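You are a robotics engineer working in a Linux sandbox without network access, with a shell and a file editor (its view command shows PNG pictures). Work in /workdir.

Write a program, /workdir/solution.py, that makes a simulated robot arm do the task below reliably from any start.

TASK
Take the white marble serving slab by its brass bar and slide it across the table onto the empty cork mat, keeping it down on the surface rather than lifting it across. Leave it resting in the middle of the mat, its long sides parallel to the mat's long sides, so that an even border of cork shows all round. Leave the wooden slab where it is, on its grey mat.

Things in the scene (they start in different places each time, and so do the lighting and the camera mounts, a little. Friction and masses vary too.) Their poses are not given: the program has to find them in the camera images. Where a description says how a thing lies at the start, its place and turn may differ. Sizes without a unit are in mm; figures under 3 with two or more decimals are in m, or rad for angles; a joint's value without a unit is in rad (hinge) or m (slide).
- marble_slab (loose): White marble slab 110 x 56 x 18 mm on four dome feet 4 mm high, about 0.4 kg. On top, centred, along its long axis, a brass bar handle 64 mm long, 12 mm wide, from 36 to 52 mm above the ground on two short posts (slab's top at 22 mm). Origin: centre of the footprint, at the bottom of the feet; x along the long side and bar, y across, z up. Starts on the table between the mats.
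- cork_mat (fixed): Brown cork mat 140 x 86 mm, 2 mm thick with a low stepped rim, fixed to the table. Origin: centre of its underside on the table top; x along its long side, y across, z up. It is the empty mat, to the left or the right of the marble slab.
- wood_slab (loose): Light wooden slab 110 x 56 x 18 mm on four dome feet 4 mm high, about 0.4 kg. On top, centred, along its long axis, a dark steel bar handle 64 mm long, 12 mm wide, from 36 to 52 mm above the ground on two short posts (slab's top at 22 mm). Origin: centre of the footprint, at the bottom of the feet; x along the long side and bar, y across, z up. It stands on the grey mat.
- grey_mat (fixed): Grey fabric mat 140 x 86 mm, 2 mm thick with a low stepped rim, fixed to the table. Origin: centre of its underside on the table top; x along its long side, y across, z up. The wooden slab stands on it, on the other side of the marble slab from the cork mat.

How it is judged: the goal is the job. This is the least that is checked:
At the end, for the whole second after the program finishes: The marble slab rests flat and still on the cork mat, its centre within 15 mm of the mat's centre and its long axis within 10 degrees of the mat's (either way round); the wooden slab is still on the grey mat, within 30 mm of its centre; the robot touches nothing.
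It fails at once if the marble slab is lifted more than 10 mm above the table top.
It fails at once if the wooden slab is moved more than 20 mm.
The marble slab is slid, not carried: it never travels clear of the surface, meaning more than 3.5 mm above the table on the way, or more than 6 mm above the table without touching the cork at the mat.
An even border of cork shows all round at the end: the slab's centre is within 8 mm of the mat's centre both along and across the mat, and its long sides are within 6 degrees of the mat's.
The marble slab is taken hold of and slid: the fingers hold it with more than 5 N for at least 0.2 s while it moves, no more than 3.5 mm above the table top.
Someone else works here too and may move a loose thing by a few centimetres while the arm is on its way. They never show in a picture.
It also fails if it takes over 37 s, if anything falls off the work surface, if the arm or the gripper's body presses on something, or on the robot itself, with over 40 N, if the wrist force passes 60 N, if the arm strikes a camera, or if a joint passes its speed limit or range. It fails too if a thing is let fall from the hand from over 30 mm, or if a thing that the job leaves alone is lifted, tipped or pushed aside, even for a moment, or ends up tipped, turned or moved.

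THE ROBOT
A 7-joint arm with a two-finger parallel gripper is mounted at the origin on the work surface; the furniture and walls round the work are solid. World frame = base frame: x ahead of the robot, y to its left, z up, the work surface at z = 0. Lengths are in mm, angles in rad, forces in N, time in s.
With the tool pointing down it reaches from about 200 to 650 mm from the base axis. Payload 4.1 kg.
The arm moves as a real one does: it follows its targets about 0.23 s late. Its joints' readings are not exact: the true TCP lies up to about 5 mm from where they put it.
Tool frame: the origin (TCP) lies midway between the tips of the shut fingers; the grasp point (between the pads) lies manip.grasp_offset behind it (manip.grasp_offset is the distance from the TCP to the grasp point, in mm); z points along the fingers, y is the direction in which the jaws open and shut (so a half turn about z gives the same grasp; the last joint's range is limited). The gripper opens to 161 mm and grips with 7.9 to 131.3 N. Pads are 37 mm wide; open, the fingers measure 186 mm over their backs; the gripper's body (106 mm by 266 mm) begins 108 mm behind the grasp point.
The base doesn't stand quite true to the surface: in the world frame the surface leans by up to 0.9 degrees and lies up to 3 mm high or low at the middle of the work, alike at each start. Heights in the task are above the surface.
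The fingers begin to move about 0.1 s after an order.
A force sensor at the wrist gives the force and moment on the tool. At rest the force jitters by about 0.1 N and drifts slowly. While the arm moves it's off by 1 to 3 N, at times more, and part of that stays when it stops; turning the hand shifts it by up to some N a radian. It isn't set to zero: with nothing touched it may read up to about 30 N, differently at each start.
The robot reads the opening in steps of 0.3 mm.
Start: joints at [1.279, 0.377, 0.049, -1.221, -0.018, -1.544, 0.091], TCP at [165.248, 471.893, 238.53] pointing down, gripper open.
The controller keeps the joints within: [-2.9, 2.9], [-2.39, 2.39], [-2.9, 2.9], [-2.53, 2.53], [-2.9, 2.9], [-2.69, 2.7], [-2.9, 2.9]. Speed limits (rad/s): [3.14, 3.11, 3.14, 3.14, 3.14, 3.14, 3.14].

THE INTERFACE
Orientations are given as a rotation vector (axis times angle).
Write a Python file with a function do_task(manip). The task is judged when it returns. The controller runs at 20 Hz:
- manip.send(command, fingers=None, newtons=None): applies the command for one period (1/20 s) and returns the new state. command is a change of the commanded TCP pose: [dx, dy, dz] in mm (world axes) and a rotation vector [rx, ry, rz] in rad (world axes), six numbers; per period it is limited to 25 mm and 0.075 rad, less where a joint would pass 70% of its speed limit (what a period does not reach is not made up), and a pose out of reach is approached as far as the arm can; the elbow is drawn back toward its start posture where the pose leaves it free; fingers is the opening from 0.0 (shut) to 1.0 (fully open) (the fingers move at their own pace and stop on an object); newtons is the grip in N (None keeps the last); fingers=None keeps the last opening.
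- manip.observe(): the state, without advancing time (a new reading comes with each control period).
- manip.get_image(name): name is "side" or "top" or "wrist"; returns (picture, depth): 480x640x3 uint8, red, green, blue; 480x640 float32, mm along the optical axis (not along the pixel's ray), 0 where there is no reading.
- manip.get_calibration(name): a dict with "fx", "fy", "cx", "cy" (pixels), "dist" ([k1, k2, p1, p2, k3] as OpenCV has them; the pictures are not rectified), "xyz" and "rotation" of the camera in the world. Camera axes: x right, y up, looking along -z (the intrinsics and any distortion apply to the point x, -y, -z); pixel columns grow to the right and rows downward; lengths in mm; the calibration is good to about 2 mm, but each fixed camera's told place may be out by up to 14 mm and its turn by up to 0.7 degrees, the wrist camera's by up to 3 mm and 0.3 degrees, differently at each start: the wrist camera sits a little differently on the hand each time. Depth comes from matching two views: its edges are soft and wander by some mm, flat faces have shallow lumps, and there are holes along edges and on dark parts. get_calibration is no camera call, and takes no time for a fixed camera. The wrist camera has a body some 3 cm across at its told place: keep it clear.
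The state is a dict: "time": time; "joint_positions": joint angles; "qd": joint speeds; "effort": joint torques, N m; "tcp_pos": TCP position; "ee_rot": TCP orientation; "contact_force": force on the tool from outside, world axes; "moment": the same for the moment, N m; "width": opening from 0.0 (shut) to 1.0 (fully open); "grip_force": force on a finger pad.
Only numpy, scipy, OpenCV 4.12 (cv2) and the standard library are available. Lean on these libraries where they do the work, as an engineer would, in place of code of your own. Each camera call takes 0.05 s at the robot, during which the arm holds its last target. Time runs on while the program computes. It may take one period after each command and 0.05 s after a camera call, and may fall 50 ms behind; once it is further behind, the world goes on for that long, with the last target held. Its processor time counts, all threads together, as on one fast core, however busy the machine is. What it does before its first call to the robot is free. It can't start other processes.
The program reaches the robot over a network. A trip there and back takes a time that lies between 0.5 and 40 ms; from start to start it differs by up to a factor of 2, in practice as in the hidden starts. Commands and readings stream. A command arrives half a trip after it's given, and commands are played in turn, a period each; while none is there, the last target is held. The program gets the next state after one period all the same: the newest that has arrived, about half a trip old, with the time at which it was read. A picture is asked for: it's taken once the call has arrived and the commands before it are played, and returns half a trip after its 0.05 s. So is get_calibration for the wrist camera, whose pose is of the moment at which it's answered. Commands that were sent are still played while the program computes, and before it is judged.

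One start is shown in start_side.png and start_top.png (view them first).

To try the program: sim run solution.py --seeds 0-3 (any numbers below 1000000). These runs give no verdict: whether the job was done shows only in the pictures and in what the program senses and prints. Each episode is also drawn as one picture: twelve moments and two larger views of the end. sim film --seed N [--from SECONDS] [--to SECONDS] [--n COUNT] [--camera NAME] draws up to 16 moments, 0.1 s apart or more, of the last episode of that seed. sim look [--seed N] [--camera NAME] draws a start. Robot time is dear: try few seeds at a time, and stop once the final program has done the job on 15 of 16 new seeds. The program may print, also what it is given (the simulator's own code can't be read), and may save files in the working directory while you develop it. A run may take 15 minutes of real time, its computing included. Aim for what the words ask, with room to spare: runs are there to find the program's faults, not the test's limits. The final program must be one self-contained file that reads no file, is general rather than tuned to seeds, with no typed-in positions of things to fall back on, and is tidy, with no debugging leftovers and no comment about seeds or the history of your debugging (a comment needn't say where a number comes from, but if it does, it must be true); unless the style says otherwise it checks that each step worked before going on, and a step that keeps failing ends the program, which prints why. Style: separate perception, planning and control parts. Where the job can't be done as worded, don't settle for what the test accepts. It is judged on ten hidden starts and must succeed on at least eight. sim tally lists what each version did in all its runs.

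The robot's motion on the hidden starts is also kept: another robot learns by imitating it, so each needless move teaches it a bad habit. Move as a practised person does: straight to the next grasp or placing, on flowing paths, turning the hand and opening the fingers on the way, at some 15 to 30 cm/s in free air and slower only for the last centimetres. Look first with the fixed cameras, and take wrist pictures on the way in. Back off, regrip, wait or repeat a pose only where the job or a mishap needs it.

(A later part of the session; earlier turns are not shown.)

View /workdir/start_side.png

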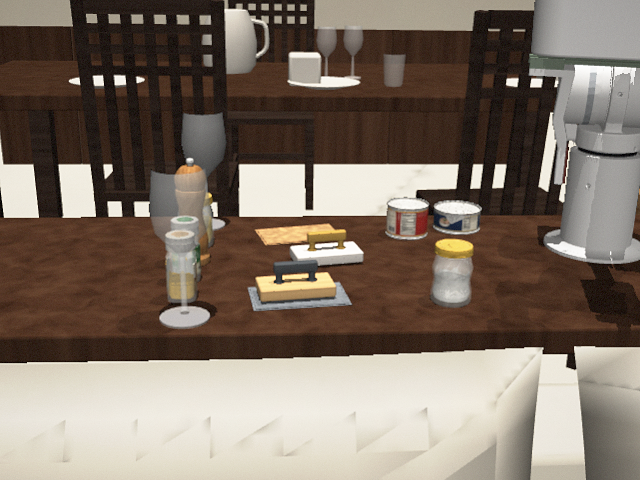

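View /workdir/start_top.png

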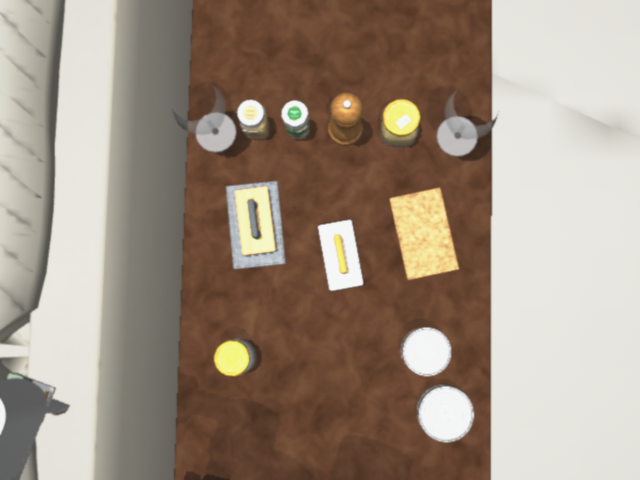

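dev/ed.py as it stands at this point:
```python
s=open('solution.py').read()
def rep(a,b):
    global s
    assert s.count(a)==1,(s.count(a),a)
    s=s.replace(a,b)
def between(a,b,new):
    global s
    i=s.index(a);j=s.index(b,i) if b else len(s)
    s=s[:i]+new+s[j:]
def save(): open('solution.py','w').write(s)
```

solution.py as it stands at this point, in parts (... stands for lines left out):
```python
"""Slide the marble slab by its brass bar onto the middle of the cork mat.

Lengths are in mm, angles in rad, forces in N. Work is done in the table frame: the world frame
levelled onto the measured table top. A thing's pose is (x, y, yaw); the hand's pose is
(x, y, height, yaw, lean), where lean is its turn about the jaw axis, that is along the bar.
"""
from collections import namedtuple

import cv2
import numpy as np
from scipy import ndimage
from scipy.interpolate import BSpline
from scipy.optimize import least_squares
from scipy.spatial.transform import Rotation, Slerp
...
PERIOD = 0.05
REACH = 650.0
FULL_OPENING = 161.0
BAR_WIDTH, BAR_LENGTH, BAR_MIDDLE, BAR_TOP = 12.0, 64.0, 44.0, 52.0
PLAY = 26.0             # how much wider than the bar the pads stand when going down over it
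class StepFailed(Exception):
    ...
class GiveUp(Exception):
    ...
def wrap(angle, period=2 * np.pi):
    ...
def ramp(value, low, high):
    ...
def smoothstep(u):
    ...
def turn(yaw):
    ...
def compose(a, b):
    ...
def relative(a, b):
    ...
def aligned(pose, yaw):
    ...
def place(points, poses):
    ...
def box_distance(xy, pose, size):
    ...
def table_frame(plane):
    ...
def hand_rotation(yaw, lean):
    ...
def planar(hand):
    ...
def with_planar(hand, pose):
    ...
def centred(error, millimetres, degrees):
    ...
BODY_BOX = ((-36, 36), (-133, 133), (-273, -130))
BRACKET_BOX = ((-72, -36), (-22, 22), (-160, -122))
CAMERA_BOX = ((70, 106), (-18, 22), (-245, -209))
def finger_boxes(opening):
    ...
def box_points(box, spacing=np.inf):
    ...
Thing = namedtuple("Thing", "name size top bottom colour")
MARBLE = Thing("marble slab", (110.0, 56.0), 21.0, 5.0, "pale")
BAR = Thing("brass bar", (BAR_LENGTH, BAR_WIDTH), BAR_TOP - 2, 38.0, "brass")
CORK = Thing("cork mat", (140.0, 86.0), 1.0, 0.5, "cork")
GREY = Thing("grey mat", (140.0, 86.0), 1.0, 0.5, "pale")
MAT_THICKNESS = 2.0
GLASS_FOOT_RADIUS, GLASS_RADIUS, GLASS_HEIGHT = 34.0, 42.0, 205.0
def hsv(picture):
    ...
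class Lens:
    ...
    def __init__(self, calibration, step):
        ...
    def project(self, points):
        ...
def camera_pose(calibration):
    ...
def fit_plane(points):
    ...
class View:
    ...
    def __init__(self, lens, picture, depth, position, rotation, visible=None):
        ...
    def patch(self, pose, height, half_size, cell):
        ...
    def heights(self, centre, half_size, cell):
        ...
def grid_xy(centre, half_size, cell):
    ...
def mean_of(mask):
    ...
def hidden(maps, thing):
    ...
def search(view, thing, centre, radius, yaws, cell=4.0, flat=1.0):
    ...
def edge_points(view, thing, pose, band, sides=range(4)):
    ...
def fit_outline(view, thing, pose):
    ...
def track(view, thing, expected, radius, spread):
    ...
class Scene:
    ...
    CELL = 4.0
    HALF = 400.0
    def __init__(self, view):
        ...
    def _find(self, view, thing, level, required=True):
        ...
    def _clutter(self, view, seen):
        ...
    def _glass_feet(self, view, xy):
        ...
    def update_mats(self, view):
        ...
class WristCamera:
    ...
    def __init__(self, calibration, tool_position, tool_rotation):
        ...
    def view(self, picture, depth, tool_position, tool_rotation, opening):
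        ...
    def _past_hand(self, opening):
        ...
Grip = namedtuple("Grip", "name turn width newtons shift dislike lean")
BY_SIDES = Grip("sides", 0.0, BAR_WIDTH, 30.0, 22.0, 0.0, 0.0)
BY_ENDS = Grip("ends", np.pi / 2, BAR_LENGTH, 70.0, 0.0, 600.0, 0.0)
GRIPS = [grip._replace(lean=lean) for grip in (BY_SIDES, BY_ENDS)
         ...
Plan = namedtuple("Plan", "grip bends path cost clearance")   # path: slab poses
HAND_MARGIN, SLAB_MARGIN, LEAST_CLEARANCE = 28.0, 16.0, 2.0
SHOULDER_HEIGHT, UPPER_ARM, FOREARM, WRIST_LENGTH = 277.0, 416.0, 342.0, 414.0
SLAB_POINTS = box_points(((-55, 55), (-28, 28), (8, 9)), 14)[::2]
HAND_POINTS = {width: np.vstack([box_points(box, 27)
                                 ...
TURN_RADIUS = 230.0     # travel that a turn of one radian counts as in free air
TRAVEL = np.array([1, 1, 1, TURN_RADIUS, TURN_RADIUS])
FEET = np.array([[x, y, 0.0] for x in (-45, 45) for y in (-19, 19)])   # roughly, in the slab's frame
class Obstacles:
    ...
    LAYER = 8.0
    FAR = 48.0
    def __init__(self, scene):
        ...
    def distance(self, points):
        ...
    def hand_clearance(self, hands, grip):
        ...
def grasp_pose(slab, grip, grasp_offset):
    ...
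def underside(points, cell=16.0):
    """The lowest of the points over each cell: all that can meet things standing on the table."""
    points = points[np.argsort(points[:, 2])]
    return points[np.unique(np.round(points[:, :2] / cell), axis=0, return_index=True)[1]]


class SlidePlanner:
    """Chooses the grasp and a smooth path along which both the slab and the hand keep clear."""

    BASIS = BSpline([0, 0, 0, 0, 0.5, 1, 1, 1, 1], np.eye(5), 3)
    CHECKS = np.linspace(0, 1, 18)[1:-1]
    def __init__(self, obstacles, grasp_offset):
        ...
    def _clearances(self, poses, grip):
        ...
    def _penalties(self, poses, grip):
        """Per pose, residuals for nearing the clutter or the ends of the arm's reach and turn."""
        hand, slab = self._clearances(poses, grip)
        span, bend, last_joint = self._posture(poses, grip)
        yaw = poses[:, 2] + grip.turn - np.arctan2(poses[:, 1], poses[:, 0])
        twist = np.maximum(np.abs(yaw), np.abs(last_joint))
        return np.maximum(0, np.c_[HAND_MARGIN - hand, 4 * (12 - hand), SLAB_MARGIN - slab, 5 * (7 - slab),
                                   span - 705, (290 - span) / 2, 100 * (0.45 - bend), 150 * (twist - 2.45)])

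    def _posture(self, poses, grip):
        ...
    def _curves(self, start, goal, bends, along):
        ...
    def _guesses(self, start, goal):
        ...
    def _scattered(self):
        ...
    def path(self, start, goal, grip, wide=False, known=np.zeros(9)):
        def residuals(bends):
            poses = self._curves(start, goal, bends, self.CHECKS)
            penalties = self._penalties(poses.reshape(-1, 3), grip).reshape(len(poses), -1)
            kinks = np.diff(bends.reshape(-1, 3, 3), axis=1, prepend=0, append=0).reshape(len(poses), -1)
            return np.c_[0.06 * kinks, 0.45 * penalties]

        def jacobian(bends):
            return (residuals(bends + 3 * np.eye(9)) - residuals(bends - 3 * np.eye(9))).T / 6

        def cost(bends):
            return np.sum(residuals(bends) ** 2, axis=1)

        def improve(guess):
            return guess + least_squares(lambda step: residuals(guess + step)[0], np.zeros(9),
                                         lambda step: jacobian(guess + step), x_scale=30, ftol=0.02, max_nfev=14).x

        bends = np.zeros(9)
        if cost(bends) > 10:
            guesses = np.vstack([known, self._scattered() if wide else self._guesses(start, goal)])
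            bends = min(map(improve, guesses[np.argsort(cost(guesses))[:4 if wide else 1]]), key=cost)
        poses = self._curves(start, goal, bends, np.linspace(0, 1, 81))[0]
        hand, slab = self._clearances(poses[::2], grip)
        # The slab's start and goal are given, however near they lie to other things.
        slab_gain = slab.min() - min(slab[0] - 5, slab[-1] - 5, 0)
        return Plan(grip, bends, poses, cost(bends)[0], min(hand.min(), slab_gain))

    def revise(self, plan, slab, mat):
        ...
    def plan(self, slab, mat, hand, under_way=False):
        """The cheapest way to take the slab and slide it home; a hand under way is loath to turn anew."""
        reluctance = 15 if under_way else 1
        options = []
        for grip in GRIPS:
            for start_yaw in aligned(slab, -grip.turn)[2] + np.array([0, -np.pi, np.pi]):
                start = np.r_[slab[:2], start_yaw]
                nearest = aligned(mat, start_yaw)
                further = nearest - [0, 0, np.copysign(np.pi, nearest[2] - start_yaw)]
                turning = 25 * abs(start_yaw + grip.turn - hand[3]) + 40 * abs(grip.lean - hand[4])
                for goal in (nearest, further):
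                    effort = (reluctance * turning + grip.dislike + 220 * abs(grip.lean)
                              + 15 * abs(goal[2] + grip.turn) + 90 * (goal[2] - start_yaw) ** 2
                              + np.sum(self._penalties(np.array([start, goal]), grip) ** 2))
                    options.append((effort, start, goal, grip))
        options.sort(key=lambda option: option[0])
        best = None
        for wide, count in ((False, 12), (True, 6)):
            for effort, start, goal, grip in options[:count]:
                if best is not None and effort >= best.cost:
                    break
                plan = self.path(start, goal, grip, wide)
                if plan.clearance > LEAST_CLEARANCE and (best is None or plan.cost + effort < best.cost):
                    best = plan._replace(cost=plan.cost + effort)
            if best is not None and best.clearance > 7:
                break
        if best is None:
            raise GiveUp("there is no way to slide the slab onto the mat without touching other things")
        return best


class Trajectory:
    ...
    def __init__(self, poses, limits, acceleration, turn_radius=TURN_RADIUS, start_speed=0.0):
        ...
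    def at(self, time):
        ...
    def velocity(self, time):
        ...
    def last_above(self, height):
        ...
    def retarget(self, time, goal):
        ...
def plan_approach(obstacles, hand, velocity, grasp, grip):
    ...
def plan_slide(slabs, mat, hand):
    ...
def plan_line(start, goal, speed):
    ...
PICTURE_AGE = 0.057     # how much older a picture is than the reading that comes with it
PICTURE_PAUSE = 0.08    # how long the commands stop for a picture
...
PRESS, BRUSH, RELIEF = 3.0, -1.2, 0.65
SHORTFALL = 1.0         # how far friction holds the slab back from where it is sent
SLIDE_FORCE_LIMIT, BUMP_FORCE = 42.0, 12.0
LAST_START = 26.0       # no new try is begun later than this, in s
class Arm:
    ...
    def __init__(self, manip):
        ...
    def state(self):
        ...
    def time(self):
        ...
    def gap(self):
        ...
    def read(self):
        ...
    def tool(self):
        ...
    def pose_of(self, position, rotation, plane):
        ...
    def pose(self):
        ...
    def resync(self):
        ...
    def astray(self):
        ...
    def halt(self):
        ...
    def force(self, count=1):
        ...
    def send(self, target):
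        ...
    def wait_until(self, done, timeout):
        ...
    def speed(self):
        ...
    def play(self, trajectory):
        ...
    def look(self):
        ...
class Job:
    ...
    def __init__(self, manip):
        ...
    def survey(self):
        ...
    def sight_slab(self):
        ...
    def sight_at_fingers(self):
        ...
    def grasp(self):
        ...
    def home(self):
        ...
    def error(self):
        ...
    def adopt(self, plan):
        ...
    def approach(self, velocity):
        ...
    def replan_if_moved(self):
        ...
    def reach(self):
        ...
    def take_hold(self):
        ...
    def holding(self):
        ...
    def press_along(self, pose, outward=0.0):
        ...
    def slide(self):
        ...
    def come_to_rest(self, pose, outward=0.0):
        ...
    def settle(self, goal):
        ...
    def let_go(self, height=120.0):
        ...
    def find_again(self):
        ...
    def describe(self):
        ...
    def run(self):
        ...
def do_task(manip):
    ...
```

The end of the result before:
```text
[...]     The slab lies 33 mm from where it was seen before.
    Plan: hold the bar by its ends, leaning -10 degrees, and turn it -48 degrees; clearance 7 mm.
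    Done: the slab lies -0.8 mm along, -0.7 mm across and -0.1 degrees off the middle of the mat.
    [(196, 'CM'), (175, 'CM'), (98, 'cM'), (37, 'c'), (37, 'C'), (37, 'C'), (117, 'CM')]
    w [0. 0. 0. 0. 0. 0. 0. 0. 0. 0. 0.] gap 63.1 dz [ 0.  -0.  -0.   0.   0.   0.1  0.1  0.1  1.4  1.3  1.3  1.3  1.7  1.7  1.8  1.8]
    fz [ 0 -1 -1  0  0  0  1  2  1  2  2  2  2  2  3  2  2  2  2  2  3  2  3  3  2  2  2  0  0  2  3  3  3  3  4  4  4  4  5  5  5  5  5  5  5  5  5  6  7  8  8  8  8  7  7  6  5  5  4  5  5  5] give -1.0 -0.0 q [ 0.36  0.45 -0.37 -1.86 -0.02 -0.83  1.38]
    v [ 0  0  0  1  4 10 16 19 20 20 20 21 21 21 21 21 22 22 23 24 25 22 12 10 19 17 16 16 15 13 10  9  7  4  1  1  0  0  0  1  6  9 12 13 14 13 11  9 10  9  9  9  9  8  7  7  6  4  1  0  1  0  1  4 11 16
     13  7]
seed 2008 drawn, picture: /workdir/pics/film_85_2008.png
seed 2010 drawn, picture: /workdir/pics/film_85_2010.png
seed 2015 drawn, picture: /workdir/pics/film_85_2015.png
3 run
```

```bash
cd /workdir; cat > dev/e14.py <<'E'
from ed import *
rep("np.linspace(0, 1, 18)[1:-1]","np.linspace(0, 1, 24)[1:-1]")
rep("np.c_[0.06 * kinks, 0.45 * penalties]","np.c_[0.06 * kinks, 0.4 * penalties]")
rep("5 * (7 - slab)","8 * (8 - slab)")
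rep("self._clearances(poses[::2], grip)","self._clearances(poses, grip)")
rep("its turn about the jaw axis, that is along the bar.","its turn about the jaw axis.")
rep('''        options.sort(key=lambda option: option[0])
''','''        options.sort(key=lambda option: option[0])
''')
save()
E
python3 dev/e14.py;OMP_NUM_THREADS=1 OPENBLAS_NUM_THREADS=1 python3 dev/t.py
```

View /workdir/dev/a.png

```text
s0 True lean sides 0.0 yaw [ 78. -14.] cost 243 hand 30.0 slab [23. 45.] 21.0 T 3.2 238.0 [0.02 0.12 0.05 0.03 0.01]
s1 True lean sides -20.0 yaw [-7. 13.] cost 139 hand 30.0 slab [48. 21.] 21.0 T 3.7 238.0 [0.03 0.18 0.07 0.03 0.01]
s2 True lean sides -30.0 yaw [-59. -12.] cost 481 hand 13.0 slab [48. 18.] 18.0 T 4.2 238.0 [0.02 0.17 0.06 0.45 0.01]
s3 True lean sides -10.0 yaw [69.  3.] cost 222 hand 23.0 slab [22. 47.] 15.0 T 3.6 238.0 [0.02 0.19 0.05 0.25 0.01]
s6 True lean sides -38.0 yaw [-35.  -3.] cost 250 hand 27.0 slab [45. 48.] 19.0 T 4.0 238.0 [0.02 0.18 0.04 0.06 0.01]
s7 True lean sides 0.0 yaw [-27.  -7.] cost 54 hand 28.0 slab [48. 26.] 26.0 T 4.1 238.0 [0.02 0.12 0.03 0.11 0.01]
s9 True lean sides -10.0 yaw [-62.   8.] cost 239 hand 31.0 slab [42. 29.] 29.0 T 4.3 238.0 [0.01 0.11 0.04 0.03 0.01]
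s11 True lean sides 0.0 yaw [ 78. -13.] cost 238 hand 28.0 slab [17. 46.] 17.0 T 3.5 238.0 [0.01 0.11 0.03 0.03 0.01]
s14 True lean sides -10.0 yaw [43. 11.] cost 108 hand 24.0 slab [17. 23.] 15.0 T 3.3 238.0 [0.02 0.12 0.03 0.11 0.01]
s16 True lean sides -20.0 yaw [127.  -4.] cost 790 hand 14.0 slab [32. 24.] 24.0 T 3.6 238.0 [0.02 0.13 0.03 0.03 0.01]
s18 True lean sides 0.0 yaw [-36. -12.] cost 66 hand 34.0 slab [21. 44.] 21.0 T 3.9 238.0 [0.01 0.16 0.04 0.05 0.01]
s20 True lean sides 10.0 yaw [88.  1.] cost 304 hand 22.0 slab [21. 18.] 16.0 T 3.2 238.0 [0.02 0.17 0.03 0.09 0.01]
s21 True lean sides -10.0 yaw [-16. -12.] cost 117 hand 23.0 slab [42. 14.] 14.0 T 3.9 238.0 [0.01 0.1  0.03 0.1  0.01]
s23 True lean ends 0.0 yaw [-115. -192.] cost 880 hand 25.0 slab [28. 31.] 16.0 T 4.2 238.0 [0.02 0.12 0.03 0.56 0.01]
s24 True lean sides 0.0 yaw [-10.   0.] cost 95 hand 34.0 slab [44.  9.] 9.0 T 3.8 238.0 [0.01 0.12 0.04 0.03 0.01]
s25 True lean sides 0.0 yaw [-11.  -3.] cost 83 hand 23.0 slab [11. 48.] 11.0 T 4.1 238.0 [0.01 0.12 0.04 0.03 0.01]
s28 True lean sides -10.0 yaw [ -5. -13.] cost 89 hand 26.0 slab [25. 21.] 21.0 T 3.5 238.0 [0.01 0.13 0.03 0.03 0.01]
s29 True lean sides 0.0 yaw [28.  5.] cost 35 hand 46.0 slab [48. 33.] 33.0 T 3.6 238.0 [0.01 0.12 0.03 0.03 0.01]
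dev/d/s2006.pkl there is no way to slide the slab onto the mat without touching other things
s2008 True lean ends 10.0 yaw [-219. -194.] cost 1035 hand 16.0 slab [18. 33.] 18.0 T 5.1 238.0 [0.01 0.12 0.03 0.13 0.01]
s2012 True lean sides -30.0 yaw [-44.  -6.] cost 926 hand 14.0 slab [20. 12.] 3.0 T 4.5 238.0 [0.01 0.12 0.03 3.09 0.01]
s2015 True lean ends 0.0 yaw [-118. -167.] cost 733 hand 27.0 slab [34. 41.] 20.0 T 4.2 238.0 [0.01 0.13 0.03 0.09 0.01]
```

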